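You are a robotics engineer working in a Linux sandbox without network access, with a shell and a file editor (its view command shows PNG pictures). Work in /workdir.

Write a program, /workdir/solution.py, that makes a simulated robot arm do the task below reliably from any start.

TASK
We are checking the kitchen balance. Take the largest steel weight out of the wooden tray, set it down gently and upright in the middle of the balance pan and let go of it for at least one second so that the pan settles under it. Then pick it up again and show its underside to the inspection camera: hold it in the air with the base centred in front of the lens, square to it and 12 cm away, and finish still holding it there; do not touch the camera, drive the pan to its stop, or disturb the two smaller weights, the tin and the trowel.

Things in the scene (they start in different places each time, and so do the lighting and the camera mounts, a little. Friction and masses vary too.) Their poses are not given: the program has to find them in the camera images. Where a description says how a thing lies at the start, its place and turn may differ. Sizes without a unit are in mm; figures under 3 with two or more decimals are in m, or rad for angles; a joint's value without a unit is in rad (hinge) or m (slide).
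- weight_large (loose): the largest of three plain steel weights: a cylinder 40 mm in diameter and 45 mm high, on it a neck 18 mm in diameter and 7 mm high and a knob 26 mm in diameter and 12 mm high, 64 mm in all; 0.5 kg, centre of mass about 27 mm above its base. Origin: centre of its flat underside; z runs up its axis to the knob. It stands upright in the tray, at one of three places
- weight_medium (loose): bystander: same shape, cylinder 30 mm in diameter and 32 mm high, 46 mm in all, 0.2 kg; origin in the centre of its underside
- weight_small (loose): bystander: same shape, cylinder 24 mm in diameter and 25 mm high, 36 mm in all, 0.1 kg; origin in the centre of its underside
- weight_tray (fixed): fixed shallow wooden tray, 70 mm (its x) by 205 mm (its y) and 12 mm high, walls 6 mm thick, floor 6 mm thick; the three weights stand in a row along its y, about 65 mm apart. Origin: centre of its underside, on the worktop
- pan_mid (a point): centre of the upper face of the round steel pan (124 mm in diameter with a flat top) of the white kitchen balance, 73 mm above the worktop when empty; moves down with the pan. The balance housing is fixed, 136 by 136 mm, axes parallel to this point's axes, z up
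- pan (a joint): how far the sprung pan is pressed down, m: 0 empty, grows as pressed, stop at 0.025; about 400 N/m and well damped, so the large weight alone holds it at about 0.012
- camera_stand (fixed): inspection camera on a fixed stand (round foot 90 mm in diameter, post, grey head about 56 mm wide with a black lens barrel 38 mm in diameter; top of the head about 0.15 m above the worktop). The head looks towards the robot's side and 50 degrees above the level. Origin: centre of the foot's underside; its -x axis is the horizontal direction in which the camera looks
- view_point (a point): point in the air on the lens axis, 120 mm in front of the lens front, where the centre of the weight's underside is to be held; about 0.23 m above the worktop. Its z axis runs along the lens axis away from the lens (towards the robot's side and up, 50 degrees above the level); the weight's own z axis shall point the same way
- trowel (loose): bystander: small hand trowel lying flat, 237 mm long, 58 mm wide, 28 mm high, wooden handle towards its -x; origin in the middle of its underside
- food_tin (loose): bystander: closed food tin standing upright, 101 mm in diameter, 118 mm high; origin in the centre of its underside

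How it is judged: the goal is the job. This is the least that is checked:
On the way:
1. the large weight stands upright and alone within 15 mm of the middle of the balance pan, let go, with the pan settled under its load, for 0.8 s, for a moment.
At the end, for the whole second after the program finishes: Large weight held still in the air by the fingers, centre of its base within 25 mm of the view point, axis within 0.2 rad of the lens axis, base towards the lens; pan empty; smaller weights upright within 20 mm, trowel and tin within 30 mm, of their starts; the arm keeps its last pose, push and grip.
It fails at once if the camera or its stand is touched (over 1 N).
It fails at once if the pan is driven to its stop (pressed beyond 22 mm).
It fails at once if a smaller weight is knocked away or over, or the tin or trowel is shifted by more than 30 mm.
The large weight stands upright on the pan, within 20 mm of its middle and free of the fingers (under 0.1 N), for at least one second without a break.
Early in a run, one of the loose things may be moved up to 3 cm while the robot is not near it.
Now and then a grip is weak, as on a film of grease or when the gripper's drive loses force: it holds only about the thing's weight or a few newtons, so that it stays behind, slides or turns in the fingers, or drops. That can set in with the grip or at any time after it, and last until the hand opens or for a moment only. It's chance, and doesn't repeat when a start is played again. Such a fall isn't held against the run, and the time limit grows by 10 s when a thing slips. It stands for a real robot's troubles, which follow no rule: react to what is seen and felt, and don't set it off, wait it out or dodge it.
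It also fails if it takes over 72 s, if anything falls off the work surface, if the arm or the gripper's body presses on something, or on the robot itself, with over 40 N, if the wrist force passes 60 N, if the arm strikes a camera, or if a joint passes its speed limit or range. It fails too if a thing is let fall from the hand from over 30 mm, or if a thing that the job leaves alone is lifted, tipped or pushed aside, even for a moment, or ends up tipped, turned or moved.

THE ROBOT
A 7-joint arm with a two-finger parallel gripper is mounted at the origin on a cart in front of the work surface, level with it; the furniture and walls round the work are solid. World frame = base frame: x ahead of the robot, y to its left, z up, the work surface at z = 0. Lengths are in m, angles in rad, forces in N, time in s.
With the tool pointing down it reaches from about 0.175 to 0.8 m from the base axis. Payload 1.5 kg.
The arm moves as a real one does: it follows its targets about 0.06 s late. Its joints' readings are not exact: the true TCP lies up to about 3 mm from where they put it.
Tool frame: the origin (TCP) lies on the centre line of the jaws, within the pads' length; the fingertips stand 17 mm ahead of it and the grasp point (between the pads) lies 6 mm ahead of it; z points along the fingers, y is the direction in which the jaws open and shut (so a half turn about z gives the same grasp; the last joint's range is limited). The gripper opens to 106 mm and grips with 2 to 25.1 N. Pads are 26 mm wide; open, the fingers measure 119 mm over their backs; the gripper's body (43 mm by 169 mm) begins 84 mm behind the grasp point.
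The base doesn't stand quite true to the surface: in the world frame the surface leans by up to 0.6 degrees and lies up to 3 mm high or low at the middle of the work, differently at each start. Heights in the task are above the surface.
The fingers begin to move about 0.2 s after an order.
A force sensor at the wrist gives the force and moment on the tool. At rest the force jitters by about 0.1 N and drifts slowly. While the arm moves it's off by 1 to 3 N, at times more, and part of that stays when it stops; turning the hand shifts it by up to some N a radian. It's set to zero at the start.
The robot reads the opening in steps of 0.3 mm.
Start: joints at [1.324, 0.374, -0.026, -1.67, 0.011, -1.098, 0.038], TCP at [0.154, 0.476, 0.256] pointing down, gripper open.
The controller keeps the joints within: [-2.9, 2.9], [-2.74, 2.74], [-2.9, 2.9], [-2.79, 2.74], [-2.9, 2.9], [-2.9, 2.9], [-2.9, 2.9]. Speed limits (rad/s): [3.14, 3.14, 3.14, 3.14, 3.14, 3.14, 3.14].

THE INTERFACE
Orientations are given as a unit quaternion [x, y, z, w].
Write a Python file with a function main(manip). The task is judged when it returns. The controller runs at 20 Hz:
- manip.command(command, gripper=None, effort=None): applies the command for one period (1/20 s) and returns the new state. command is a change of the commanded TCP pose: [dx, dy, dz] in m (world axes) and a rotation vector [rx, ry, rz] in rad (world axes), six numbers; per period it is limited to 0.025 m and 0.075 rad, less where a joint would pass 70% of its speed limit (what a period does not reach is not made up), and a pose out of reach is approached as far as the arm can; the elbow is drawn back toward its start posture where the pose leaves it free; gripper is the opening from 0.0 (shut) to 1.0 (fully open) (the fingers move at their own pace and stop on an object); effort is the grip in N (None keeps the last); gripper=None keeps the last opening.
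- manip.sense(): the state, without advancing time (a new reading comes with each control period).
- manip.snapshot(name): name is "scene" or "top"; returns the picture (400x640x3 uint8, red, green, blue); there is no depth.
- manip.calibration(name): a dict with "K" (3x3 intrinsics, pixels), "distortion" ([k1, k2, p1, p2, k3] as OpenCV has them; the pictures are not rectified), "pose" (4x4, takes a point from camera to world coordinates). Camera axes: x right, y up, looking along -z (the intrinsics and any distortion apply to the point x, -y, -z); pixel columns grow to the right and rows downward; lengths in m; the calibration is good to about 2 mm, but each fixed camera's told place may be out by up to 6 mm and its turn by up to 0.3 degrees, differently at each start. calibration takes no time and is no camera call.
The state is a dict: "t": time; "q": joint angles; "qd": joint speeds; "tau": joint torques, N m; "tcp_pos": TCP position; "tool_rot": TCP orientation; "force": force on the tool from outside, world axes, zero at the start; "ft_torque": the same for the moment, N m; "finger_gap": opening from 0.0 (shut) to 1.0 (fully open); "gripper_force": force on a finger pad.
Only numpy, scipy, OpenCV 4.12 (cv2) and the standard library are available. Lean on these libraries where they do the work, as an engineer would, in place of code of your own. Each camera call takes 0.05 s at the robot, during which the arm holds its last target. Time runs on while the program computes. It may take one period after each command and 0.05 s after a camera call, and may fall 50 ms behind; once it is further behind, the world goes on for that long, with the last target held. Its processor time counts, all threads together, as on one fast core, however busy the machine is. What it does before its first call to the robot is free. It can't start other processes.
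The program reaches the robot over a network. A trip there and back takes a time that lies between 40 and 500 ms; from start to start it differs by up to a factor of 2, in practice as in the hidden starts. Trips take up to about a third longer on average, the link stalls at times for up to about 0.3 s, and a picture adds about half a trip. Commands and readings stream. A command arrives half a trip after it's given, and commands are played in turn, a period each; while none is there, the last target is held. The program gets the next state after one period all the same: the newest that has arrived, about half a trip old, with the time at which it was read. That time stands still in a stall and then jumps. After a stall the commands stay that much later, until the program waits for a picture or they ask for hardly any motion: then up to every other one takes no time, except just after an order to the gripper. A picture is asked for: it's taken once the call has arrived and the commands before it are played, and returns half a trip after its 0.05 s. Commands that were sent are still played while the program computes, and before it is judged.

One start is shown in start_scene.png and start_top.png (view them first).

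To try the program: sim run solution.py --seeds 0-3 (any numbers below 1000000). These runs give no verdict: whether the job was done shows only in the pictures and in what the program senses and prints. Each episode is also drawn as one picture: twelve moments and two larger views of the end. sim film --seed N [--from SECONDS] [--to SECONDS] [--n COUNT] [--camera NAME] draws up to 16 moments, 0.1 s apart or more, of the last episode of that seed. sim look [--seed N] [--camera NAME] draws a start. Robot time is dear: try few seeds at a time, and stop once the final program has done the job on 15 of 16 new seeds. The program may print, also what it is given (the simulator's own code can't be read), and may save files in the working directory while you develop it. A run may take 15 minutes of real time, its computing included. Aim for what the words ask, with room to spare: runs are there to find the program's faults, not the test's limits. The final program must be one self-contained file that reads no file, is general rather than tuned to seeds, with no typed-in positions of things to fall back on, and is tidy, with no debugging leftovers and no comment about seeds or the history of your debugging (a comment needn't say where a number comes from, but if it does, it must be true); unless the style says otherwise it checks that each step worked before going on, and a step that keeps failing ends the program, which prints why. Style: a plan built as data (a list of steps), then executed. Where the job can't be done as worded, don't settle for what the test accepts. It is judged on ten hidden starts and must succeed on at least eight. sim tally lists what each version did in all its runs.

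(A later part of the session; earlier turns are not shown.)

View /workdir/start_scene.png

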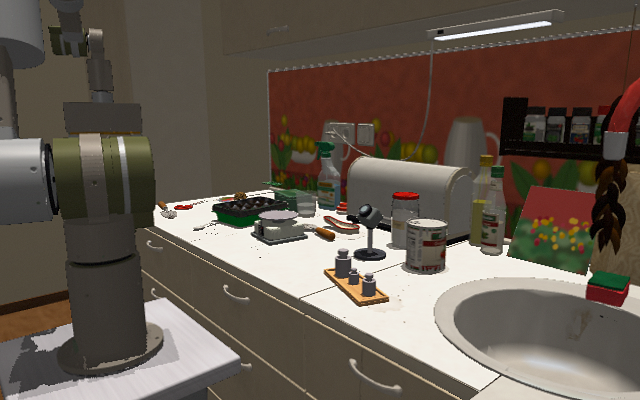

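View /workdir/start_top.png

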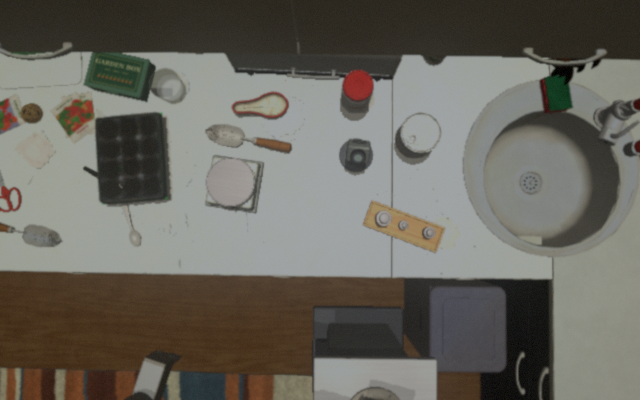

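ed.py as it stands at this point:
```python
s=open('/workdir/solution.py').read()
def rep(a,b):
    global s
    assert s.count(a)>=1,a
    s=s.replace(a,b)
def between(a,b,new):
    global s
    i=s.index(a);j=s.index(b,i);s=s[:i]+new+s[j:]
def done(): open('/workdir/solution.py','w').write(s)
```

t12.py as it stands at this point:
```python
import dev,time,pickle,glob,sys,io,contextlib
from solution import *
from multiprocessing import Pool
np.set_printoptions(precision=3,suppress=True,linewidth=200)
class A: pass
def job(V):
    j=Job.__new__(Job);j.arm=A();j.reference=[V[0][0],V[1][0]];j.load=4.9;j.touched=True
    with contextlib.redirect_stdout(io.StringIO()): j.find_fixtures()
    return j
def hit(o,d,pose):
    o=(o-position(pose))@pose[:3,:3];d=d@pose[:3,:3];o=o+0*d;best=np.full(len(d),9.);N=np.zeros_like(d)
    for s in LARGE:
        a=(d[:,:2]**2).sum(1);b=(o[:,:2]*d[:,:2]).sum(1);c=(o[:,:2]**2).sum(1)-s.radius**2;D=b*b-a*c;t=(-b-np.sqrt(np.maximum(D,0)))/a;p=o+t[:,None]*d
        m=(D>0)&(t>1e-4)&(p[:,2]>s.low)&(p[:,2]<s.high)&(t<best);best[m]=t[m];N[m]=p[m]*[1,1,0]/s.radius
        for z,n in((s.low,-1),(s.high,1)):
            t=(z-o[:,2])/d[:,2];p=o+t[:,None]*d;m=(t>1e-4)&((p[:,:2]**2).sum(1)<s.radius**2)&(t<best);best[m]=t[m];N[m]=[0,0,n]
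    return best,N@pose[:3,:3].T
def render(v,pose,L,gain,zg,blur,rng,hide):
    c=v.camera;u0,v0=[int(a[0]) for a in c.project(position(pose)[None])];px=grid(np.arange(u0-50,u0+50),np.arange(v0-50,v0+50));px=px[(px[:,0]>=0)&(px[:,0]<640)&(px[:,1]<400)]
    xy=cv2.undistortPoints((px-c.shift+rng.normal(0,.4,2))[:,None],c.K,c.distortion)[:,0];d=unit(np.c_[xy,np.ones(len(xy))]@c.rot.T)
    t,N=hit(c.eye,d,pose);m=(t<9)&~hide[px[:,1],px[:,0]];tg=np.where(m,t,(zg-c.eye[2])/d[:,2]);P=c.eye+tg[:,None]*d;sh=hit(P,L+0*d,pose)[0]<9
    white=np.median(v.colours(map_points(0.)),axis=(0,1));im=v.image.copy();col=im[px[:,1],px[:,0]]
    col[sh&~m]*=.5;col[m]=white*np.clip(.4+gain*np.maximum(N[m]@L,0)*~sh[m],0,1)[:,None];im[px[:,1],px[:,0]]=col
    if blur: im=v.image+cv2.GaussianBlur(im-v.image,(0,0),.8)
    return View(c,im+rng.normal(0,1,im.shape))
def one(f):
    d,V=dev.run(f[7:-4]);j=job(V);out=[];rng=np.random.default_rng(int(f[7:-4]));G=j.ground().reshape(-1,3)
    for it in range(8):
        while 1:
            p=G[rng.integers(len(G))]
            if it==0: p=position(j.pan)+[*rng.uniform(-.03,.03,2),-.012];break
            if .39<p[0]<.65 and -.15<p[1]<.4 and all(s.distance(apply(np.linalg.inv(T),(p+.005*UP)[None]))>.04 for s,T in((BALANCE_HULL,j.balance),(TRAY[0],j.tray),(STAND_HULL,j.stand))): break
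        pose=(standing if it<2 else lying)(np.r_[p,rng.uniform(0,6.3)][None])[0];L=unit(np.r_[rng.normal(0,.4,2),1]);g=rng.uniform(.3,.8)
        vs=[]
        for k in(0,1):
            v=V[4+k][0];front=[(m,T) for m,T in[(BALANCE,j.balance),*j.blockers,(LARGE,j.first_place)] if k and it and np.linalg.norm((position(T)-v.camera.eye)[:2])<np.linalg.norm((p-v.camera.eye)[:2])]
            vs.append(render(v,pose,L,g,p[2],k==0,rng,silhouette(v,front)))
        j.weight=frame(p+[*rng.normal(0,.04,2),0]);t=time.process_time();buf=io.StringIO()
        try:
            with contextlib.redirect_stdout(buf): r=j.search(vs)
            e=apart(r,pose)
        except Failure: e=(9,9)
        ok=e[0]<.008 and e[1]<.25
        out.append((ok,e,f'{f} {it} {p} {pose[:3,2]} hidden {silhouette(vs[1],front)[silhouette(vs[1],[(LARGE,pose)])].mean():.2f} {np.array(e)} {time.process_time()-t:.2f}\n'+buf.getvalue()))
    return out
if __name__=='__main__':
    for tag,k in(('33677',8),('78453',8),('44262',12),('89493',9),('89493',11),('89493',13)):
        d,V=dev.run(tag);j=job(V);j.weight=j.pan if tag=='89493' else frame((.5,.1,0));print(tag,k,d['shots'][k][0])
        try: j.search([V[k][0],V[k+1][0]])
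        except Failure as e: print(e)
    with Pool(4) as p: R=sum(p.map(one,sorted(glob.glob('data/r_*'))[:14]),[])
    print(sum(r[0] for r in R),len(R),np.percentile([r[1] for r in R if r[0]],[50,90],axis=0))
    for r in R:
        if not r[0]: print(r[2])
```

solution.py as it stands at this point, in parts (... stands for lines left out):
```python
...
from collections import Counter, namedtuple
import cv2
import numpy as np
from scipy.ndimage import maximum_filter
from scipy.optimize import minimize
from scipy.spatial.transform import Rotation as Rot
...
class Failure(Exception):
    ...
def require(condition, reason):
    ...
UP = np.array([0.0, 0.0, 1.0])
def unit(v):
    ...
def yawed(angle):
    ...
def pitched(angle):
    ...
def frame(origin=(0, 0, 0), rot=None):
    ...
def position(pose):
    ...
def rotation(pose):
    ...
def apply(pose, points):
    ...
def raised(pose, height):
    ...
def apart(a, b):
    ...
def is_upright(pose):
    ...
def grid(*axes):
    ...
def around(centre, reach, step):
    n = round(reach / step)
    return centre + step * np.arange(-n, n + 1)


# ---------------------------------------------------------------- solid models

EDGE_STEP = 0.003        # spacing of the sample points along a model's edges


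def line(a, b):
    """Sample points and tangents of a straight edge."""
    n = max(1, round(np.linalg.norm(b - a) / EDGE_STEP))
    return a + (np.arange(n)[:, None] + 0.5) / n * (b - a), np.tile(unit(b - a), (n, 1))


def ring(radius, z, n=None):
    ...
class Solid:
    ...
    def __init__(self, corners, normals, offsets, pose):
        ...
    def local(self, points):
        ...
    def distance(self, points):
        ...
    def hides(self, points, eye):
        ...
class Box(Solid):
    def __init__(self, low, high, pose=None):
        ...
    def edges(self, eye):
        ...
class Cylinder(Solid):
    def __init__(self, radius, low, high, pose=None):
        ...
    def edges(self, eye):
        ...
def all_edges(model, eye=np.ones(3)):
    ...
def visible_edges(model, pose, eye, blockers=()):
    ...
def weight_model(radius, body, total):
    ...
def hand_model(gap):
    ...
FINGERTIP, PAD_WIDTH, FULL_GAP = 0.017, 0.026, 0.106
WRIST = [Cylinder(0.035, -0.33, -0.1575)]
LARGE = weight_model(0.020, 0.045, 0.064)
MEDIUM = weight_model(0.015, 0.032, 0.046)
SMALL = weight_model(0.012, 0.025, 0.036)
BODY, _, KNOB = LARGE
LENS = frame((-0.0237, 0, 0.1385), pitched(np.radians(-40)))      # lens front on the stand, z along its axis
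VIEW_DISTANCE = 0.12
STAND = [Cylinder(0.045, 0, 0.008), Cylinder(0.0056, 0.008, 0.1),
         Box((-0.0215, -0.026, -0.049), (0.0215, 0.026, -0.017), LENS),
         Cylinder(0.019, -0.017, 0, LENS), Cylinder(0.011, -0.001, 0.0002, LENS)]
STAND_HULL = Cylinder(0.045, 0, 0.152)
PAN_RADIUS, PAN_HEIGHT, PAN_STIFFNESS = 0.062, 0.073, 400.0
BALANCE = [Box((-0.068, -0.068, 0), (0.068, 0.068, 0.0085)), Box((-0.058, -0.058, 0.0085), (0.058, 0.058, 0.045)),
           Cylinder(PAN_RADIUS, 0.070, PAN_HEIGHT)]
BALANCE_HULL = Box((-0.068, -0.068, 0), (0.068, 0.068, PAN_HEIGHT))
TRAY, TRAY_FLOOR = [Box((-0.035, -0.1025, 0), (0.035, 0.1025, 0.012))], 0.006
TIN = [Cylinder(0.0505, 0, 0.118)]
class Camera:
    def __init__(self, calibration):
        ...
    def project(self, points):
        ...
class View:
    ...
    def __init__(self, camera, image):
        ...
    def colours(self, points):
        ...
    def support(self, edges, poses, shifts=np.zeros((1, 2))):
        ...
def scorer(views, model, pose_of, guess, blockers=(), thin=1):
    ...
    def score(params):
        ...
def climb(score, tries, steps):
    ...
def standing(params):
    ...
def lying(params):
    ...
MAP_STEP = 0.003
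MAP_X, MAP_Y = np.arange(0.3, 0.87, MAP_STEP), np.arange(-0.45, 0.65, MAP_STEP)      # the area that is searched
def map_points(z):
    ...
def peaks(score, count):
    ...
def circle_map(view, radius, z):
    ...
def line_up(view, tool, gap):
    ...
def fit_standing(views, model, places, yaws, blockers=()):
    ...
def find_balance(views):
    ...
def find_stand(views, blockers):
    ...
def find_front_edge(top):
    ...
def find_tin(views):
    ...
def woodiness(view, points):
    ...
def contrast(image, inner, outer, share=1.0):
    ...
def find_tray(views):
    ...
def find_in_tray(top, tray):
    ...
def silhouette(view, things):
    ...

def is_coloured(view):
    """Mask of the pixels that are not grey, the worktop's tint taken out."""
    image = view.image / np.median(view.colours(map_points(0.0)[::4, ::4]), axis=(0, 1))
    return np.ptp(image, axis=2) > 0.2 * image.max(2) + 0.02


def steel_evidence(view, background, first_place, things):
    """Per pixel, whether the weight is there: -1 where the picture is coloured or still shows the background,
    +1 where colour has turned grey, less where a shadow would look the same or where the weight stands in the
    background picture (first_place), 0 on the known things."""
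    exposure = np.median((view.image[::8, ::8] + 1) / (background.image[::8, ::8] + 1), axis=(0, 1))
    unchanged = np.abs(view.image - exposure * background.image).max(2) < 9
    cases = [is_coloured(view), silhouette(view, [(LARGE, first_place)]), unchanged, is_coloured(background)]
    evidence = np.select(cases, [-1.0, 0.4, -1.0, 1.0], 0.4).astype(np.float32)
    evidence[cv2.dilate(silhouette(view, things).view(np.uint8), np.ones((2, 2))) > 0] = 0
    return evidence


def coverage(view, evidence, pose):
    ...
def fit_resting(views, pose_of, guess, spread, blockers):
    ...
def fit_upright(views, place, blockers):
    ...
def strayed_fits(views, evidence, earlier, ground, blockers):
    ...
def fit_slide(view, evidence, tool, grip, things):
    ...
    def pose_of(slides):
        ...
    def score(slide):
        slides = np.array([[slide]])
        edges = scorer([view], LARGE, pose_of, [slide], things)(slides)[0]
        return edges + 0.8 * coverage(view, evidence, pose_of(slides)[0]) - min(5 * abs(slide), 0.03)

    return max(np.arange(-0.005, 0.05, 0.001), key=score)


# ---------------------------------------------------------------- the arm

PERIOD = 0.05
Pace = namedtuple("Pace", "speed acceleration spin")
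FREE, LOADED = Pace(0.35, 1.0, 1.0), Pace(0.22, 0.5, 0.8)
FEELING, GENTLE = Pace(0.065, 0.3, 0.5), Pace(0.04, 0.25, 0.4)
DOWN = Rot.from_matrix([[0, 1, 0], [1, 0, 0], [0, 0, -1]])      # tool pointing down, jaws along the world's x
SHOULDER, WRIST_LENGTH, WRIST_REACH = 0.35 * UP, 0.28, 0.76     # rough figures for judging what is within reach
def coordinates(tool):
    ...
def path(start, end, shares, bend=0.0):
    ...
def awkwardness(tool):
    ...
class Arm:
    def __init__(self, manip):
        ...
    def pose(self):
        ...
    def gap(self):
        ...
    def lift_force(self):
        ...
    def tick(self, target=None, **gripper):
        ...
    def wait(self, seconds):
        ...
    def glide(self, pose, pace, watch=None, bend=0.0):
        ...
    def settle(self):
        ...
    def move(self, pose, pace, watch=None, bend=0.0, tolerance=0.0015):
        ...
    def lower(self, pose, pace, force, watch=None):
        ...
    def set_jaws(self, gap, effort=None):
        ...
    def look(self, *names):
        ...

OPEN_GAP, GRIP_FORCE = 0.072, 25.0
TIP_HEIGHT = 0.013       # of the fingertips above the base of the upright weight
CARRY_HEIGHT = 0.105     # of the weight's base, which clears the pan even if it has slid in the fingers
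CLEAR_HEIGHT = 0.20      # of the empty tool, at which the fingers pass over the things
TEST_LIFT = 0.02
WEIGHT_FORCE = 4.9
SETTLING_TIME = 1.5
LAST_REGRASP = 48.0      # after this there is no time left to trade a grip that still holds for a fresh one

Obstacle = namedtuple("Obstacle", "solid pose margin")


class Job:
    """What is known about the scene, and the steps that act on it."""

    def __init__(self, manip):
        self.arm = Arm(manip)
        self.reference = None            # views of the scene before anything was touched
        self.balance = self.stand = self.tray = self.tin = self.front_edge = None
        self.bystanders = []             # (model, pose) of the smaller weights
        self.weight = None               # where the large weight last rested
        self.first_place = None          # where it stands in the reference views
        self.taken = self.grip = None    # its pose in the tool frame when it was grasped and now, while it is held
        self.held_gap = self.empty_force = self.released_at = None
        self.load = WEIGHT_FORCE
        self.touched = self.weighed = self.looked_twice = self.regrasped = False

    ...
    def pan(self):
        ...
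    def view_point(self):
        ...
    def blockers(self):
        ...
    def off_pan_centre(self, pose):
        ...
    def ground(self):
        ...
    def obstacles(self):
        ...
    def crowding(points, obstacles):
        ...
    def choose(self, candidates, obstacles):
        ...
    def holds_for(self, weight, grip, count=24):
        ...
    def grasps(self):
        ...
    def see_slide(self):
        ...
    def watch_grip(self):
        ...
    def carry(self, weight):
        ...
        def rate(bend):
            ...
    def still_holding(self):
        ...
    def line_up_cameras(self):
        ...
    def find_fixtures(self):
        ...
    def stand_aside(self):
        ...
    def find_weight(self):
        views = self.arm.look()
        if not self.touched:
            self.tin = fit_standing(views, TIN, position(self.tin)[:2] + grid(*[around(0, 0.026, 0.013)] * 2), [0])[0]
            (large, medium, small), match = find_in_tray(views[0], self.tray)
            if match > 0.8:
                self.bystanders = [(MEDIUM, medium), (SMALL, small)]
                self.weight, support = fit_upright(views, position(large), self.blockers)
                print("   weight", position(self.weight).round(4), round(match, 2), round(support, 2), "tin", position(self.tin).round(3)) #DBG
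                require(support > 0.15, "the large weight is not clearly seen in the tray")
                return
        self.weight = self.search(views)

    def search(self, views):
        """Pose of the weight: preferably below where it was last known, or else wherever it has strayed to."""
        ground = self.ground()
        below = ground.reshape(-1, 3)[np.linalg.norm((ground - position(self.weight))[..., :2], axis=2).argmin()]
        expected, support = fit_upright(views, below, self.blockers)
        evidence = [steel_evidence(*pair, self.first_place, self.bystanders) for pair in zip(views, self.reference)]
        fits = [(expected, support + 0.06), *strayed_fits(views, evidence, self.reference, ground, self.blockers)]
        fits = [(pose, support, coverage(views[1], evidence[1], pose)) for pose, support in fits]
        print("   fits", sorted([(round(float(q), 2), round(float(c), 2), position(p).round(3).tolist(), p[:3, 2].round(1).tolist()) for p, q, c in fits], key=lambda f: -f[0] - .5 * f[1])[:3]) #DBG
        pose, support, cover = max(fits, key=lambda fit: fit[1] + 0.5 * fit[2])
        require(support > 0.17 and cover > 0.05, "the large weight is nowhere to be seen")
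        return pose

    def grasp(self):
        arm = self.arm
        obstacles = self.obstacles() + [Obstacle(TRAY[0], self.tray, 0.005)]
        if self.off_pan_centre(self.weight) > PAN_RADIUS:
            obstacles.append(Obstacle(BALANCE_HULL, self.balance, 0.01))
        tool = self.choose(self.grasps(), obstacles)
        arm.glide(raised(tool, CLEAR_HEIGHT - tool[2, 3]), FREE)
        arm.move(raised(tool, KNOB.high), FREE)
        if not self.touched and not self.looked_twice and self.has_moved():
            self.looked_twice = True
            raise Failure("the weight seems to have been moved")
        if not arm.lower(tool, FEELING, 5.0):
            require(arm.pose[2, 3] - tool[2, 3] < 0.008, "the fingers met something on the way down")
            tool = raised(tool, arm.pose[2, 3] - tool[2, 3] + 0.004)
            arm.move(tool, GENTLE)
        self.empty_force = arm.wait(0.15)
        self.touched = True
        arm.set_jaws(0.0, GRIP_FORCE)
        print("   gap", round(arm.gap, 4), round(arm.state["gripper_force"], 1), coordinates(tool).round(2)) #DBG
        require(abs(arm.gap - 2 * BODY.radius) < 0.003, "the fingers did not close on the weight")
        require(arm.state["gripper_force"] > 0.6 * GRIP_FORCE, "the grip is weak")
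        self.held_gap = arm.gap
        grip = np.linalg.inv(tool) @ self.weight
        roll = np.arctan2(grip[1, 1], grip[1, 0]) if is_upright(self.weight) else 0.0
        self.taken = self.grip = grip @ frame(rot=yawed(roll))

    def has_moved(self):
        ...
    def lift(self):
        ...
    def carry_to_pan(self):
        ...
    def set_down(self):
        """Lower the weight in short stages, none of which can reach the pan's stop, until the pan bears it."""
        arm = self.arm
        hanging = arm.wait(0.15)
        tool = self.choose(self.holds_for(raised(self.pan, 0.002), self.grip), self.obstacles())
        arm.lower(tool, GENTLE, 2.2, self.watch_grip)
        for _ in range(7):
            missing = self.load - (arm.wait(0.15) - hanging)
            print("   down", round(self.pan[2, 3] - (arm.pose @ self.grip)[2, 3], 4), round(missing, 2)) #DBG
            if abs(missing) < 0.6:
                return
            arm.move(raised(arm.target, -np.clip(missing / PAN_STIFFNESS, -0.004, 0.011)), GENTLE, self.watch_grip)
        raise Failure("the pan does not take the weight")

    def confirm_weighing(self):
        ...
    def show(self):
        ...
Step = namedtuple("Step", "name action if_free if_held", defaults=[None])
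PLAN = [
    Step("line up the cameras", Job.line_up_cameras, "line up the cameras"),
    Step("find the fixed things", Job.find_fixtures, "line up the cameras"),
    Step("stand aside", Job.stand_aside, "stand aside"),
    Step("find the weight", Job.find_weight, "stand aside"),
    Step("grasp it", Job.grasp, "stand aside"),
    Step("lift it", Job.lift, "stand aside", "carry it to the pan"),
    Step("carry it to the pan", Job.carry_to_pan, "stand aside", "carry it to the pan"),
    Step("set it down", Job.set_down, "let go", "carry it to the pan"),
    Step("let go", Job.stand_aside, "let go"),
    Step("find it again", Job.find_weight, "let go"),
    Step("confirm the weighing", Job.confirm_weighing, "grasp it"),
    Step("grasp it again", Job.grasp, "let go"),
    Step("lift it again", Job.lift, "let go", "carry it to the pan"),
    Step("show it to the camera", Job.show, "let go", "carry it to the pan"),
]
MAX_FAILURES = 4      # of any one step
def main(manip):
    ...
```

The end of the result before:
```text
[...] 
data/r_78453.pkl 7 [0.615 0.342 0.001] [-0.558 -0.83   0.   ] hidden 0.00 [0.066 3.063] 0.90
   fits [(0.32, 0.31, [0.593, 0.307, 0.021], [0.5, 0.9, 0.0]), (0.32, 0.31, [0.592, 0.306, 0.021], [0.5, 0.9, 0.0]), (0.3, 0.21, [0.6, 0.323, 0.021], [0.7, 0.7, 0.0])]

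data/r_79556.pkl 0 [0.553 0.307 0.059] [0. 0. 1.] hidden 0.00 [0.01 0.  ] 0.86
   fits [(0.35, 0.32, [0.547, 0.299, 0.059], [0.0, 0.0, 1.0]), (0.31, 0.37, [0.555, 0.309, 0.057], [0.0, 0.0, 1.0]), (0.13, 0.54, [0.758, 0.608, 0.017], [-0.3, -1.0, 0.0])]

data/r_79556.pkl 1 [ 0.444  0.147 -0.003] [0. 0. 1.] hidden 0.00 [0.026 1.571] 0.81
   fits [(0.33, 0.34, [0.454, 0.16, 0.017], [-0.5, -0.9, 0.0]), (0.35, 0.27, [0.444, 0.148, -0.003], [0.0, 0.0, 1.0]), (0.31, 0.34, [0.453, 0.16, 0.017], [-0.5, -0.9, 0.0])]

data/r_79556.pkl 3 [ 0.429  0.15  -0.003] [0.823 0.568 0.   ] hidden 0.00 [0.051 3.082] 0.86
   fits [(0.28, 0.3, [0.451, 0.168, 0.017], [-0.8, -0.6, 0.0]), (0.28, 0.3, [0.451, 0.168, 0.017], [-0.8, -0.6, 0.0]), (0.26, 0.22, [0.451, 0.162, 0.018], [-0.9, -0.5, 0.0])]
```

```bash
cd /workdir; cp solution.py v1.py; python3 - <<'E'
from ed import *
between("def steel_evidence","# ---------------------------------------------------------------- the arm",'''def steel_evidence(view, background, first_place, hidden_by, fixtures=()):
    """Per pixel, whether the large weight is there: +0.5 where the picture has changed and is grey, -1 where it is
    coloured or still shows the background (whose picture has the weight at first_place). Nothing can be told on
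    the things in hidden_by, and little from an unchanged fixture, which may hide the weight or look like it."""
    exposure = np.median((view.image[::8, ::8] + 1) / (background.image[::8, ::8] + 1), axis=(0, 1))
    changed = np.abs(view.image - exposure * background.image).max(2) > 8
    changed |= silhouette(view, [(LARGE, first_place)])
    evidence = np.select([changed & ~is_coloured(view), silhouette(view, fixtures)], [0.5, -0.2], -1.0)
    evidence[cv2.dilate(silhouette(view, hidden_by).view(np.uint8), np.ones((2, 2))) > 0] = 0
    return evidence.astype(np.float32)


def filling(pose, eye):
    """Evenly spread points (model frame) that fill the large weight's silhouette as the eye sees it."""
    eye = apply(np.linalg.inv(pose), eye[None])[0]
    centre = KNOB.high / 2 * UP
    plane = np.linalg.svd((eye - centre)[None])[2][1:]
    points = centre + grid(*[around(0, 0.04, FILL_STEP)] * 2) @ plane
    behind = points + KNOB.high * unit(points - eye)
    return points[np.any([solid.hides(behind, eye) for solid in LARGE], axis=0)]


def weight_scorer(views, evidence, pose_of, guess, blockers=(), thin=1):
    """Like scorer for the large weight, with the evidence (a map per view) within its silhouette added."""
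    edges = scorer(views, LARGE, pose_of, guess, blockers, thin)
    pose = pose_of(np.asarray(guess, float)[None])[0]
    fillings = [filling(pose, view.camera.eye)[::thin] for view in views]
    share = thin * FILL_STEP ** 2 / (2 * BODY.radius * KNOB.high)

    def score(params):
        poses = pose_of(params)
        return edges(params) + share * sum(
            cv2.remap(e, *view.camera.project(apply(poses, points)), cv2.INTER_LINEAR).sum(1)
            for view, e, points in zip(views, evidence, fillings))
    return score


def fit_near(score, pose_of, guess, spread):
    """The best pose within about spread (x, y, z, yaw) of a guess, and its score."""
    tries = guess + grid(*[around(0, 1, 0.5)] * 2, *[around(0, 0.5, 0.5)] * 2) * spread
    best, value = climb(lambda p: score(p) - 0.03 * (((p - guess) / spread) ** 2).sum(1), tries, np.divide(spread, 4))
    return pose_of(best[None])[0], value


def strayed_fits(views, evidence, ground, blockers):
    """The best fits of the large weight, upright or lying, on any of the ground's points."""
    middles = ground + BODY.radius * UP
    promise = sum(cv2.blur(cv2.remap(e, *view.camera.project(middles), cv2.INTER_LINEAR), (11, 11))
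                  for view, e in zip(views, evidence))
    places = ground.reshape(-1, 3)[np.argsort(-promise, axis=None)[:2500]]
    starts = {standing: [], lying: []}
    for pose_of, yaw in [(standing, 0)] + [(lying, yaw) for yaw in np.arange(16) * np.pi / 8]:
        tries = np.c_[places, np.full(len(places), yaw)]
        score = weight_scorer(views, evidence, pose_of, np.median(tries, axis=0), thin=4)(tries)
        for _ in range(2):
            best = tries[score.argmax()]
            starts[pose_of].append((score.max(), *best))
            score[np.linalg.norm(tries - best, axis=1) < 0.012] = -np.inf
    fits = []
    for pose_of, found in starts.items():
        for _, *guess in sorted(found)[-7:]:
            score = weight_scorer(views, evidence, pose_of, guess, blockers)
            fits.append(fit_near(score, pose_of, np.array(guess), [0.008, 0.008, 0.004, 0.4]))
    return fits


def fit_slide(view, evidence, tool, grip, blockers):
    """How far the held weight has slid along the fingers from grip; a slide has to fit clearly better than none."""
    def pose_of(slides):
        return tool @ frame(slides * UP) @ grip

    labels = cv2.connectedComponents(np.uint8(evidence >= 0), connectivity=4)[1]
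    in_hand = np.bincount(labels[silhouette(view, [(LARGE, tool @ grip)])], minlength=2)[1:].argmax() + 1
    evidence = np.where((evidence > 0) & (labels != in_hand), -1, evidence)      # patches apart from the hand

    def score(slide):
        fit = weight_scorer([view], [evidence], pose_of, [slide], blockers)(np.array([[slide]]))[0]
        return fit - min(5 * abs(slide), 0.04)

    return max(np.arange(-0.005, 0.05, 0.001), key=score)


''')
rep("EDGE_STEP = 0.003        # spacing of the sample points along a model's edges\n","EDGE_STEP = 0.003        # spacing of the sample points along a model's edges\nFILL_STEP = 0.003        # and within its silhouette\n")
rep("self.weight, support = fit_upright(views, position(large), self.blockers)","guess = np.r_[position(large), 0]\n                score = scorer(views, LARGE, standing, guess, self.blockers)\n                self.weight, support = fit_near(score, standing, guess, UPRIGHT_SPREAD)")
rep("SETTLING_TIME = 1.5\n","SETTLING_TIME = 1.5\nUPRIGHT_SPREAD = [0.005, 0.005, 0.004, 1.0]      # of x, y, z and yaw, for a weight whose place is roughly known\n")
between("        expected, support = fit_upright(views, below","    def grasp(self)",'''        hand = [(hand_model(self.arm.gap) + WRIST, self.arm.pose)]
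        fixtures = [(BALANCE, self.balance), (STAND, self.stand)]
        evidence = [steel_evidence(view, background, self.first_place, hand + self.bystanders, fixtures)
                    for view, background in zip(views, self.reference)]
        guess = np.r_[below, 0]
        score = weight_scorer(views, evidence, standing, guess, self.blockers)
        expected, value = fit_near(score, standing, guess, UPRIGHT_SPREAD)
        fits = [(expected, value + (0.2 if self.put_down else 0.03)), *strayed_fits(views, evidence, ground, self.blockers)]
        print("   fits", round(value, 2), sorted([(round(float(q), 2), position(p).round(3).tolist(), p[:3, 2].round(1).tolist()) for p, q in fits], key=lambda f: -f[0])[:3]) #DBG
        pose, value = max(fits, key=lambda fit: fit[1])
        require(value > 0.3, "the large weight is nowhere to be seen")
        return pose

''')
rep("        self.touched = self.weighed","        self.put_down = False            # whether it was last left under control, rather than lost\n        self.touched = self.weighed")
rep("            if abs(missing) < 0.6:\n                return","            if abs(missing) < 0.6:\n                self.put_down = True\n                return")
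rep("        self.touched = True\n","        self.touched, self.put_down = True, False\n")
done()
s=open('t12.py').read()
s=s.replace("j.touched=True","j.touched=True;j.put_down=False;j.arm.pose=V[4][1];j.arm.gap=V[4][2]").replace("print(tag,k,d['shots'][k][0])","print(tag,k,d['shots'][k][0]);j.arm.pose=V[k][1]")
s=s.replace("    print(sum(r[0]","    print(np.percentile([float(r[2].split('[(')[1].split(',')[0]) for r in R if r[0]],[0,5,25,50]))\n    print(sum(r[0]")
open('t12.py','w').write(s)
E
OMP_NUM_THREADS=1 OPENBLAS_NUM_THREADS=1 python3 t12.py
```

```text
33677 8 top
   fits -0.09 [(1.12, [0.568, 0.173, 0.022], [-1.0, 0.2, 0.0]), (1.1, [0.568, 0.171, 0.022], [-1.0, 0.2, 0.0]), (1.04, [0.569, 0.173, 0.022], [-1.0, 0.2, 0.0])]
78453 8 top
   fits -1.33 [(1.21, [0.435, 0.08, 0.021], [-1.0, -0.1, 0.0]), (1.18, [0.436, 0.08, 0.021], [-1.0, -0.1, 0.0]), (1.08, [0.436, 0.079, 0.021], [-1.0, -0.1, 0.0])]
44262 12 top
   fits -0.28 [(1.17, [0.403, 0.187, 0.02], [1.0, -0.1, 0.0]), (1.11, [0.403, 0.189, 0.02], [1.0, -0.1, 0.0]), (1.05, [0.448, 0.184, 0.02], [-1.0, 0.1, 0.0])]
89493 9 top
   fits 0.6 [(0.96, [0.384, 0.491, 0.016], [0.1, 1.0, 0.0]), (0.9, [0.41, 0.497, 0.015], [-0.3, 0.9, 0.0]), (0.9, [0.398, 0.554, 0.018], [-0.1, -1.0, 0.0])]
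89493 11 top
   fits 0.34 [(0.94, [0.387, 0.521, 0.017], [0.1, 1.0, 0.0]), (0.92, [0.373, 0.558, 0.015], [0.8, -0.6, 0.0]), (0.9, [0.392, 0.568, 0.016], [0.4, -0.9, 0.0])]
89493 13 top
   fits -0.2 [(0.92, [0.42, 0.514, 0.015], [-0.2, 1.0, 0.0]), (0.92, [0.406, 0.557, 0.015], [0.4, -0.9, 0.0]), (0.92, [0.394, 0.556, 0.014], [0.7, -0.7, 0.0])]
[0.88  0.984 1.06  1.12 ]
58 112 [[0.002 0.012]
 [0.003 0.052]]
data/r_16314.pkl 0 [0.427 0.067 0.065] [0. 0. 1.] hidden 0.00 [0.227 0.   ] 0.90
   fits 0.54 [(1.0, [0.496, 0.276, 0.008], [0.0, 0.0, 1.0]), (0.91, [0.427, 0.07, 0.064], [0.0, 0.0, 1.0]), (0.73, [0.412, 0.05, 0.087], [0.6, 0.8, 0.0])]

data/r_16314.pkl 1 [ 0.567 -0.039  0.003] [0. 0. 1.] hidden 0.00 [0.323 0.   ] 0.91
   fits 0.51 [(0.99, [0.496, 0.276, 0.007], [0.0, 0.0, 1.0]), (0.92, [0.569, -0.038, 0.004], [0.0, 0.0, 1.0]), (0.77, [0.558, -0.053, 0.024], [0.8, 0.6, 0.0])]

data/r_16314.pkl 6 [ 0.6   -0.051  0.003] [-0.603  0.798  0.   ] hidden 0.00 [0.365 1.571] 0.91
   fits -1.47 [(0.99, [0.496, 0.276, 0.008], [0.0, 0.0, 1.0]), (0.95, [0.496, 0.275, 0.008], [0.0, 0.0, 1.0]), (0.52, [0.615, -0.07, 0.023], [-0.6, 0.8, 0.0])]

data/r_33677.pkl 0 [0.491 0.414 0.062] [0. 0. 1.] hidden 0.00 [0.453 0.   ] 0.94
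   fits -0.3 [(1.01, [0.467, -0.036, 0.01], [0.0, 0.0, 1.0]), (0.87, [0.38, 0.001, 0.019], [0.2, 1.0, 0.0]), (0.85, [0.379, 0.011, 0.02], [0.2, 1.0, 0.0])]

data/r_33677.pkl 1 [ 0.549 -0.045  0.002] [0. 0. 1.] hidden 0.00 [0.083 0.   ] 0.91
   fits -1.28 [(1.01, [0.467, -0.036, 0.01], [0.0, 0.0, 1.0]), (0.97, [0.536, -0.06, -0.0], [0.0, 0.0, 1.0]), (0.92, [0.566, -0.03, 0.022], [-0.7, -0.7, 0.0])]

data/r_33677.pkl 3 [ 0.405 -0.147  0.002] [0.856 0.518 0.   ] hidden 0.00 [0.148 1.571] 0.94
   fits 0.05 [(1.0, [0.467, -0.036, 0.01], [0.0, 0.0, 1.0]), (0.96, [0.466, -0.036, 0.01], [0.0, 0.0, 1.0]), (0.88, [0.383, -0.001, 0.02], [-0.0, 1.0, 0.0])]

data/r_33677.pkl 5 [0.549 0.207 0.002] [-0.771  0.637  0.   ] hidden 0.00 [0.018 0.008] 0.93
   fits -0.79 [(1.06, [0.556, 0.178, 0.026], [-0.8, 0.6, 0.0]), (1.06, [0.566, 0.192, 0.023], [-0.8, 0.6, 0.0]), (1.06, [0.525, 0.172, 0.023], [0.6, 0.8, 0.0])]

data/r_33677.pkl 7 [0.462 0.246 0.002] [ 0.513 -0.858  0.   ] hidden 0.00 [0.302 1.571] 0.89
   fits -1.45 [(1.01, [0.467, -0.036, 0.01], [0.0, 0.0, 1.0]), (0.89, [0.436, 0.252, 0.022], [0.7, -0.8, 0.0]), (0.88, [0.384, -0.0, 0.02], [-0.0, 1.0, 0.0])]

data/r_35066.pkl 0 [0.485 0.357 0.06 ] [0. 0. 1.] hidden 0.00 [0.288 0.   ] 0.91
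   fits -0.36 [(0.94, [0.584, 0.092, 0.003], [0.0, 0.0, 1.0]), (0.8, [0.485, 0.356, 0.06], [0.0, 0.0, 1.0]), (0.76, [0.502, 0.316, 0.077], [-0.3, 0.9, 0.0])]

data/r_35066.pkl 1 [ 0.507  0.042 -0.002] [0. 0. 1.] hidden 0.00 [0.049 1.571] 0.93
   fits 0.96 [(1.03, [0.476, 0.009, 0.017], [0.7, 0.7, 0.0]), (1.03, [0.47, 0.002, 0.017], [0.7, 0.7, 0.0]), (1.0, [0.486, 0.02, -0.001], [0.0, 0.0, 1.0])]

data/r_35066.pkl 5 [ 0.462  0.177 -0.002] [ 0.391 -0.92   0.   ] hidden 0.00 [0.169 1.571] 0.87
   fits -1.15 [(0.95, [0.584, 0.093, 0.003], [0.0, 0.0, 1.0]), (0.86, [0.585, 0.093, 0.003], [0.0, 0.0, 1.0]), (0.41, [0.608, 0.108, 0.023], [-0.8, -0.6, 0.0])]

data/r_35066.pkl 6 [ 0.522  0.198 -0.002] [-0.976 -0.216  0.   ] hidden 0.00 [0.119 1.571] 0.88
   fits 0.23 [(0.96, [0.584, 0.092, 0.003], [0.0, 0.0, 1.0]), (0.84, [0.484, 0.176, 0.02], [1.0, 0.3, 0.0]), (0.8, [0.49, 0.185, 0.018], [1.0, 0.3, 0.0])]

data/r_35856.pkl 1 [0.441 0.015 0.002] [0. 0. 1.] hidden 0.00 [0.241 0.   ] 0.93
   fits 0.1 [(0.85, [0.509, 0.246, 0.006], [0.0, 0.0, 1.0]), (0.82, [0.448, 0.027, -0.001], [0.0, 0.0, 1.0]), (0.4, [0.433, 0.009, 0.021], [0.6, 0.8, 0.0])]

data/r_35856.pkl 3 [ 0.435 -0.015  0.002] [-0.886  0.463  0.   ] hidden 0.00 [0.01 0.11] 0.95
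   fits -0.94 [(1.14, [0.448, -0.033, 0.022], [-0.8, 0.6, 0.0]), (1.14, [0.45, -0.03, 0.022], [-0.9, 0.5, 0.0]), (1.07, [0.454, -0.026, 0.022], [-0.9, 0.4, 0.0])]

data/r_35856.pkl 4 [0.411 0.339 0.002] [-0.01  1.    0.  ] hidden 0.00 [0.121 1.571] 0.90
   fits -1.56 [(0.85, [0.509, 0.246, 0.006], [0.0, 0.0, 1.0]), (0.72, [0.405, 0.303, 0.027], [-0.1, 1.0, 0.0]), (0.7, [0.404, 0.304, 0.027], [-0.1, 1.0, 0.0])]

data/r_35856.pkl 5 [ 0.411 -0.048  0.002] [ 0.777 -0.63   0.   ] hidden 0.00 [0.013 0.03 ] 0.93
   fits -0.73 [(0.95, [0.403, -0.025, 0.017], [0.8, -0.7, 0.0]), (0.92, [0.4, -0.025, 0.018], [0.8, -0.6, 0.0]), (0.91, [0.401, -0.026, 0.017], [0.8, -0.6, 0.0])]

data/r_35856.pkl 6 [0.621 0.084 0.002] [ 0.315 -0.949  0.   ] hidden 0.77 [0.177 1.571] 0.88
   fits -0.86 [(0.85, [0.509, 0.246, 0.006], [0.0, 0.0, 1.0]), (0.79, [0.508, 0.245, 0.006], [0.0, 0.0, 1.0]), (0.38, [0.496, 0.228, 0.025], [0.6, 0.8, 0.0])]

data/r_44262.pkl 0 [ 0.467 -0.008  0.062] [0. 0. 1.] hidden 0.00 [0.351 0.   ] 0.88
   fits -0.12 [(0.99, [0.517, 0.335, 0.006], [0.0, 0.0, 1.0]), (0.96, [0.468, -0.005, 0.061], [0.0, 0.0, 1.0]), (0.96, [0.496, -0.007, 0.079], [-0.8, 0.6, 0.0])]

data/r_44262.pkl 2 [ 0.63   0.339 -0.   ] [ 0.707 -0.707  0.   ] hidden 0.00 [0.101 1.571] 0.88
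   fits -0.29 [(0.99, [0.517, 0.334, 0.006], [0.0, 0.0, 1.0]), (0.96, [0.55, 0.127, 0.021], [-0.3, 0.9, 0.0]), (0.94, [0.517, 0.336, 0.006], [0.0, 0.0, 1.0])]

data/r_44262.pkl 6 [ 0.516  0.135 -0.   ] [-0.751 -0.661  0.   ] hidden 1.00 [0.186 1.571] 0.91
   fits 0.27 [(1.0, [0.516, 0.334, 0.006], [0.0, 0.0, 1.0]), (0.94, [0.517, 0.336, 0.006], [0.0, 0.0, 1.0]), (0.89, [0.425, -0.144, 0.017], [-0.0, -1.0, 0.0])]

data/r_44262.pkl 7 [ 0.453  0.135 -0.   ] [0.09  0.996 0.   ] hidden 0.37 [0.232 1.571] 0.92
   fits 0.38 [(1.0, [0.517, 0.335, 0.006], [0.0, 0.0, 1.0]), (0.97, [0.448, 0.111, 0.021], [0.1, 1.0, 0.0]), (0.95, [0.551, 0.129, 0.021], [-0.3, 0.9, 0.0])]

data/r_50970.pkl 3 [ 0.528  0.066 -0.003] [-0.851  0.526  0.   ] hidden 0.00 [0.296 1.571] 0.91
   fits -1.1 [(0.91, [0.468, 0.339, 0.002], [0.0, 0.0, 1.0]), (0.85, [0.469, 0.34, 0.003], [0.0, 0.0, 1.0]), (0.73, [0.536, 0.045, 0.018], [-0.8, 0.6, 0.0])]

data/r_50970.pkl 5 [ 0.534  0.171 -0.003] [-0.769  0.639  0.   ] hidden 0.00 [0.201 1.571] 0.92
   fits -1.0 [(0.91, [0.468, 0.339, 0.002], [0.0, 0.0, 1.0]), (0.84, [0.468, 0.339, 0.002], [0.0, 0.0, 1.0]), (0.53, [0.544, 0.15, 0.017], [-0.8, 0.6, 0.0])]

data/r_50970.pkl 6 [ 0.51   0.084 -0.003] [0.582 0.813 0.   ] hidden 0.00 [0.276 1.571] 0.89
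   fits 0.25 [(0.91, [0.469, 0.34, 0.002], [0.0, 0.0, 1.0]), (0.87, [0.468, 0.339, 0.002], [0.0, 0.0, 1.0]), (0.42, [0.497, 0.065, 0.017], [0.4, 0.9, 0.0])]

data/r_50970.pkl 7 [ 0.552  0.396 -0.003] [-0.117  0.993  0.   ] hidden 0.28 [0.094 1.571] 0.96
   fits 0.09 [(0.91, [0.468, 0.339, 0.002], [0.0, 0.0, 1.0]), (0.83, [0.469, 0.34, 0.002], [0.0, 0.0, 1.0]), (0.76, [0.554, 0.372, 0.016], [-0.1, 1.0, 0.0])]

data/r_6922.pkl 0 [0.51  0.234 0.065] [0. 0. 1.] hidden 0.00 [0.426 0.   ] 0.86
   fits 0.36 [(1.01, [0.426, -0.179, 0.004], [0.0, 0.0, 1.0]), (0.62, [0.484, 0.226, 0.083], [0.8, -0.6, 0.0]), (0.61, [0.503, 0.212, 0.064], [0.0, 0.0, 1.0])]

data/r_6922.pkl 1 [0.396 0.225 0.   ] [0. 0. 1.] hidden 0.00 [0.405 0.   ] 0.88
   fits -0.17 [(1.01, [0.426, -0.179, 0.004], [0.0, 0.0, 1.0]), (1.01, [0.398, 0.224, 0.001], [0.0, 0.0, 1.0]), (0.63, [0.382, 0.201, 0.021], [0.5, 0.8, 0.0])]

data/r_6922.pkl 2 [0.591 0.12  0.   ] [0.16  0.987 0.   ] hidden 0.00 [0.32  1.571] 0.86
   fits -0.03 [(1.0, [0.426, -0.179, 0.004], [0.0, 0.0, 1.0]), (0.95, [0.427, -0.179, 0.004], [0.0, 0.0, 1.0]), (0.92, [0.588, 0.098, 0.02], [0.2, 1.0, 0.0])]

data/r_6922.pkl 4 [ 0.594 -0.114  0.   ] [0.63  0.777 0.   ] hidden 0.00 [0.161 1.571] 0.89
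   fits -0.84 [(1.01, [0.427, -0.179, 0.004], [0.0, 0.0, 1.0]), (0.95, [0.427, -0.178, 0.004], [0.0, 0.0, 1.0]), (0.69, [0.585, -0.126, 0.018], [0.6, 0.8, 0.0])]

data/r_6922.pkl 7 [0.585 0.384 0.   ] [0.785 0.62  0.   ] hidden 0.97 [0.567 1.571] 0.92
   fits -0.74 [(1.01, [0.426, -0.179, 0.004], [0.0, 0.0, 1.0]), (0.95, [0.427, -0.178, 0.003], [0.0, 0.0, 1.0]), (0.58, [0.604, 0.398, 0.017], [-0.8, -0.6, 0.0])]

data/r_70443.pkl 1 [ 0.456  0.171 -0.001] [0. 0. 1.] hidden 0.00 [0.225 0.   ] 0.86
   fits -1.29 [(0.81, [0.617, 0.328, 0.004], [0.0, 0.0, 1.0]), (0.53, [0.476, 0.175, -0.004], [0.0, 0.0, 1.0]), (0.45, [0.458, 0.166, 0.015], [0.9, 0.4, 0.0])]

data/r_70443.pkl 3 [ 0.648  0.081 -0.001] [0.701 0.714 0.   ] hidden 0.76 [0.264 1.571] 0.88
   fits 0.1 [(0.81, [0.617, 0.328, 0.005], [0.0, 0.0, 1.0]), (0.76, [0.617, 0.329, 0.005], [0.0, 0.0, 1.0]), (0.53, [0.629, 0.064, 0.018], [0.7, 0.7, 0.0])]

data/r_70443.pkl 4 [ 0.513  0.102 -0.001] [-1.  0.  0.] hidden 0.19 [0.241 1.571] 0.91
   fits -0.61 [(0.81, [0.617, 0.329, 0.004], [0.0, 0.0, 1.0]), (0.76, [0.617, 0.329, 0.004], [0.0, 0.0, 1.0]), (0.69, [0.533, 0.101, 0.019], [-1.0, -0.1, 0.0])]

data/r_70443.pkl 6 [ 0.564  0.108 -0.001] [ 0.767 -0.641  0.   ] hidden 0.78 [0.218 1.571] 0.92
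   fits -0.31 [(0.81, [0.617, 0.329, 0.004], [0.0, 0.0, 1.0]), (0.66, [0.547, 0.124, 0.017], [0.8, -0.6, 0.0]), (0.64, [0.547, 0.125, 0.017], [0.8, -0.6, 0.0])]

data/r_76105.pkl 0 [0.489 0.245 0.061] [0. 0. 1.] hidden 0.00 [0.371 0.   ] 0.89
   fits -0.26 [(1.04, [0.571, -0.113, 0.007], [0.0, 0.0, 1.0]), (0.67, [0.488, 0.242, 0.062], [0.0, 0.0, 1.0]), (0.61, [0.477, 0.227, 0.082], [0.3, 0.9, 0.0])]

data/r_76105.pkl 3 [ 0.63   0.342 -0.   ] [ 0.57  -0.821  0.   ] hidden 0.20 [0.476 1.571] 0.88
   fits 0.29 [(1.04, [0.571, -0.113, 0.007], [0.0, 0.0, 1.0]), (0.99, [0.571, -0.112, 0.007], [0.0, 0.0, 1.0]), (0.89, [0.619, 0.365, 0.017], [0.6, -0.8, 0.0])]

data/r_76105.pkl 4 [ 0.63   0.318 -0.   ] [-0.919 -0.393  0.   ] hidden 0.10 [0.447 1.571] 0.90
   fits -0.66 [(1.04, [0.571, -0.113, 0.007], [0.0, 0.0, 1.0]), (1.0, [0.57, -0.113, 0.007], [0.0, 0.0, 1.0]), (0.7, [0.589, 0.289, 0.02], [1.0, 0.3, 0.0])]

data/r_76105.pkl 6 [ 0.45  -0.051 -0.   ] [-0.555 -0.832  0.   ] hidden 0.00 [0.062 3.119] 0.94
   fits -1.15 [(1.09, [0.427, -0.083, 0.023], [0.6, 0.8, 0.0]), (1.08, [0.463, -0.032, 0.018], [-0.5, -0.8, 0.0]), (1.08, [0.463, -0.032, 0.019], [-0.5, -0.8, 0.0])]

data/r_78453.pkl 0 [ 0.648 -0.099  0.065] [0. 0. 1.] hidden 0.00 [0.431 0.   ] 0.87
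   fits -0.19 [(1.08, [0.481, 0.294, 0.004], [0.0, 0.0, 1.0]), (0.96, [0.646, -0.098, 0.063], [0.0, 0.0, 1.0]), (0.7, [0.632, -0.113, 0.082], [0.8, 0.6, 0.0])]

data/r_78453.pkl 6 [0.522 0.387 0.001] [ 0.255 -0.967  0.   ] hidden 0.58 [0.123 1.571] 0.91
   fits -0.67 [(1.06, [0.481, 0.292, 0.005], [0.0, 0.0, 1.0]), (1.02, [0.481, 0.294, 0.004], [0.0, 0.0, 1.0]), (0.83, [0.515, 0.408, 0.02], [0.3, -0.9, 0.0])]

data/r_78453.pkl 7 [0.615 0.342 0.001] [-0.558 -0.83   0.   ] hidden 0.00 [0.162 1.571] 0.94
   fits -1.39 [(1.08, [0.481, 0.294, 0.004], [0.0, 0.0, 1.0]), (1.01, [0.479, 0.291, 0.005], [0.0, 0.0, 1.0]), (0.61, [0.601, 0.321, 0.018], [0.5, 0.8, 0.0])]

data/r_79000.pkl 0 [0.46  0.371 0.058] [0. 0. 1.] hidden 0.00 [0.285 0.   ] 0.90
   fits 0.39 [(1.01, [0.555, 0.107, 0.007], [0.0, 0.0, 1.0]), (0.96, [0.459, 0.374, 0.057], [0.0, 0.0, 1.0]), (0.83, [0.45, 0.355, 0.079], [0.4, 0.9, 0.0])]

data/r_79000.pkl 1 [ 0.438  0.171 -0.001] [0. 0. 1.] hidden 0.00 [0.133 0.   ] 0.94
   fits -0.13 [(1.01, [0.555, 0.107, 0.007], [0.0, 0.0, 1.0]), (0.96, [0.554, 0.107, 0.006], [0.0, 0.0, 1.0]), (0.43, [0.574, 0.123, 0.027], [-0.7, -0.7, 0.0])]

data/r_79000.pkl 2 [ 0.528 -0.129 -0.001] [ 0.927 -0.375  0.   ] hidden 0.00 [0.233 1.571] 0.96
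   fits -0.77 [(1.02, [0.555, 0.107, 0.007], [0.0, 0.0, 1.0]), (0.96, [0.554, 0.107, 0.006], [0.0, 0.0, 1.0]), (0.91, [0.507, -0.121, 0.018], [0.9, -0.3, 0.0])]

data/r_79000.pkl 3 [ 0.564  0.21  -0.001] [0.866 0.501 0.   ] hidden 0.00 [0.093 1.571] 0.92
   fits -0.52 [(1.01, [0.555, 0.107, 0.007], [0.0, 0.0, 1.0]), (0.93, [0.555, 0.107, 0.007], [0.0, 0.0, 1.0]), (0.43, [0.576, 0.122, 0.027], [-0.8, -0.6, 0.0])]

data/r_79000.pkl 6 [ 0.462  0.201 -0.001] [-0.885 -0.465  0.   ] hidden 0.00 [0.128 1.571] 0.93
   fits 0.07 [(1.01, [0.555, 0.107, 0.007], [0.0, 0.0, 1.0]), (0.96, [0.554, 0.107, 0.006], [0.0, 0.0, 1.0]), (0.54, [0.486, 0.214, 0.017], [-0.9, -0.5, 0.0])]

data/r_79000.pkl 7 [ 0.432  0.156 -0.001] [-0.981  0.192  0.   ] hidden 0.00 [0.111 1.571] 0.95
   fits 0.25 [(1.02, [0.555, 0.107, 0.007], [0.0, 0.0, 1.0]), (0.93, [0.555, 0.108, 0.006], [0.0, 0.0, 1.0]), (0.87, [0.456, 0.152, 0.018], [-1.0, 0.2, 0.0])]

data/r_79556.pkl 0 [0.553 0.307 0.059] [0. 0. 1.] hidden 0.00 [0.256 0.   ] 0.89
   fits 0.34 [(1.01, [0.548, 0.299, 0.059], [0.0, 0.0, 1.0]), (1.01, [0.564, 0.057, 0.003], [0.0, 0.0, 1.0]), (0.82, [0.538, 0.283, 0.08], [0.6, 0.8, 0.0])]

data/r_79556.pkl 3 [ 0.429  0.15  -0.003] [0.823 0.568 0.   ] hidden 0.00 [0.174 1.571] 0.93
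   fits 0.22 [(1.01, [0.564, 0.057, 0.003], [0.0, 0.0, 1.0]), (1.01, [0.412, 0.139, 0.015], [0.9, 0.5, 0.0]), (1.0, [0.412, 0.139, 0.017], [0.9, 0.5, 0.0])]

data/r_83922.pkl 0 [0.508 0.366 0.061] [0. 0. 1.] hidden 0.00 [0.333 0.   ] 0.93
   fits -0.16 [(1.0, [0.512, 0.038, 0.004], [0.0, 0.0, 1.0]), (0.95, [0.51, 0.366, 0.062], [0.0, 0.0, 1.0]), (0.75, [0.494, 0.344, 0.081], [0.6, 0.8, 0.0])]

data/r_83922.pkl 7 [ 0.444  0.198 -0.001] [0.978 0.209 0.   ] hidden 0.00 [0.18  1.571] 0.99
   fits -0.78 [(1.01, [0.513, 0.039, 0.004], [0.0, 0.0, 1.0]), (0.94, [0.513, 0.04, 0.004], [0.0, 0.0, 1.0]), (0.63, [0.422, 0.189, 0.019], [1.0, 0.2, 0.0])]

data/r_84787.pkl 0 [0.512 0.44  0.063] [0. 0. 1.] hidden 0.00 [0.467 0.   ] 0.85
   fits 0.07 [(1.0, [0.458, -0.021, 0.009], [0.0, 0.0, 1.0]), (0.69, [0.511, 0.437, 0.064], [0.0, 0.0, 1.0]), (0.58, [0.5, 0.417, 0.084], [0.6, 0.8, 0.0])]

data/r_84787.pkl 1 [0.57  0.147 0.002] [0. 0. 1.] hidden 0.05 [0.202 0.   ] 0.90
   fits -0.52 [(1.0, [0.457, -0.021, 0.008], [0.0, 0.0, 1.0]), (0.97, [0.571, 0.147, 0.001], [0.0, 0.0, 1.0]), (0.73, [0.567, 0.131, 0.02], [0.0, 1.0, 0.0])]

data/r_84787.pkl 5 [0.645 0.039 0.002] [ 0.999 -0.037  0.   ] hidden 0.00 [0.176 1.571] 0.90
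   fits -1.34 [(1.0, [0.458, -0.021, 0.009], [0.0, 0.0, 1.0]), (0.95, [0.457, -0.021, 0.009], [0.0, 0.0, 1.0]), (0.7, [0.621, 0.039, 0.022], [1.0, -0.0, 0.0])]
```

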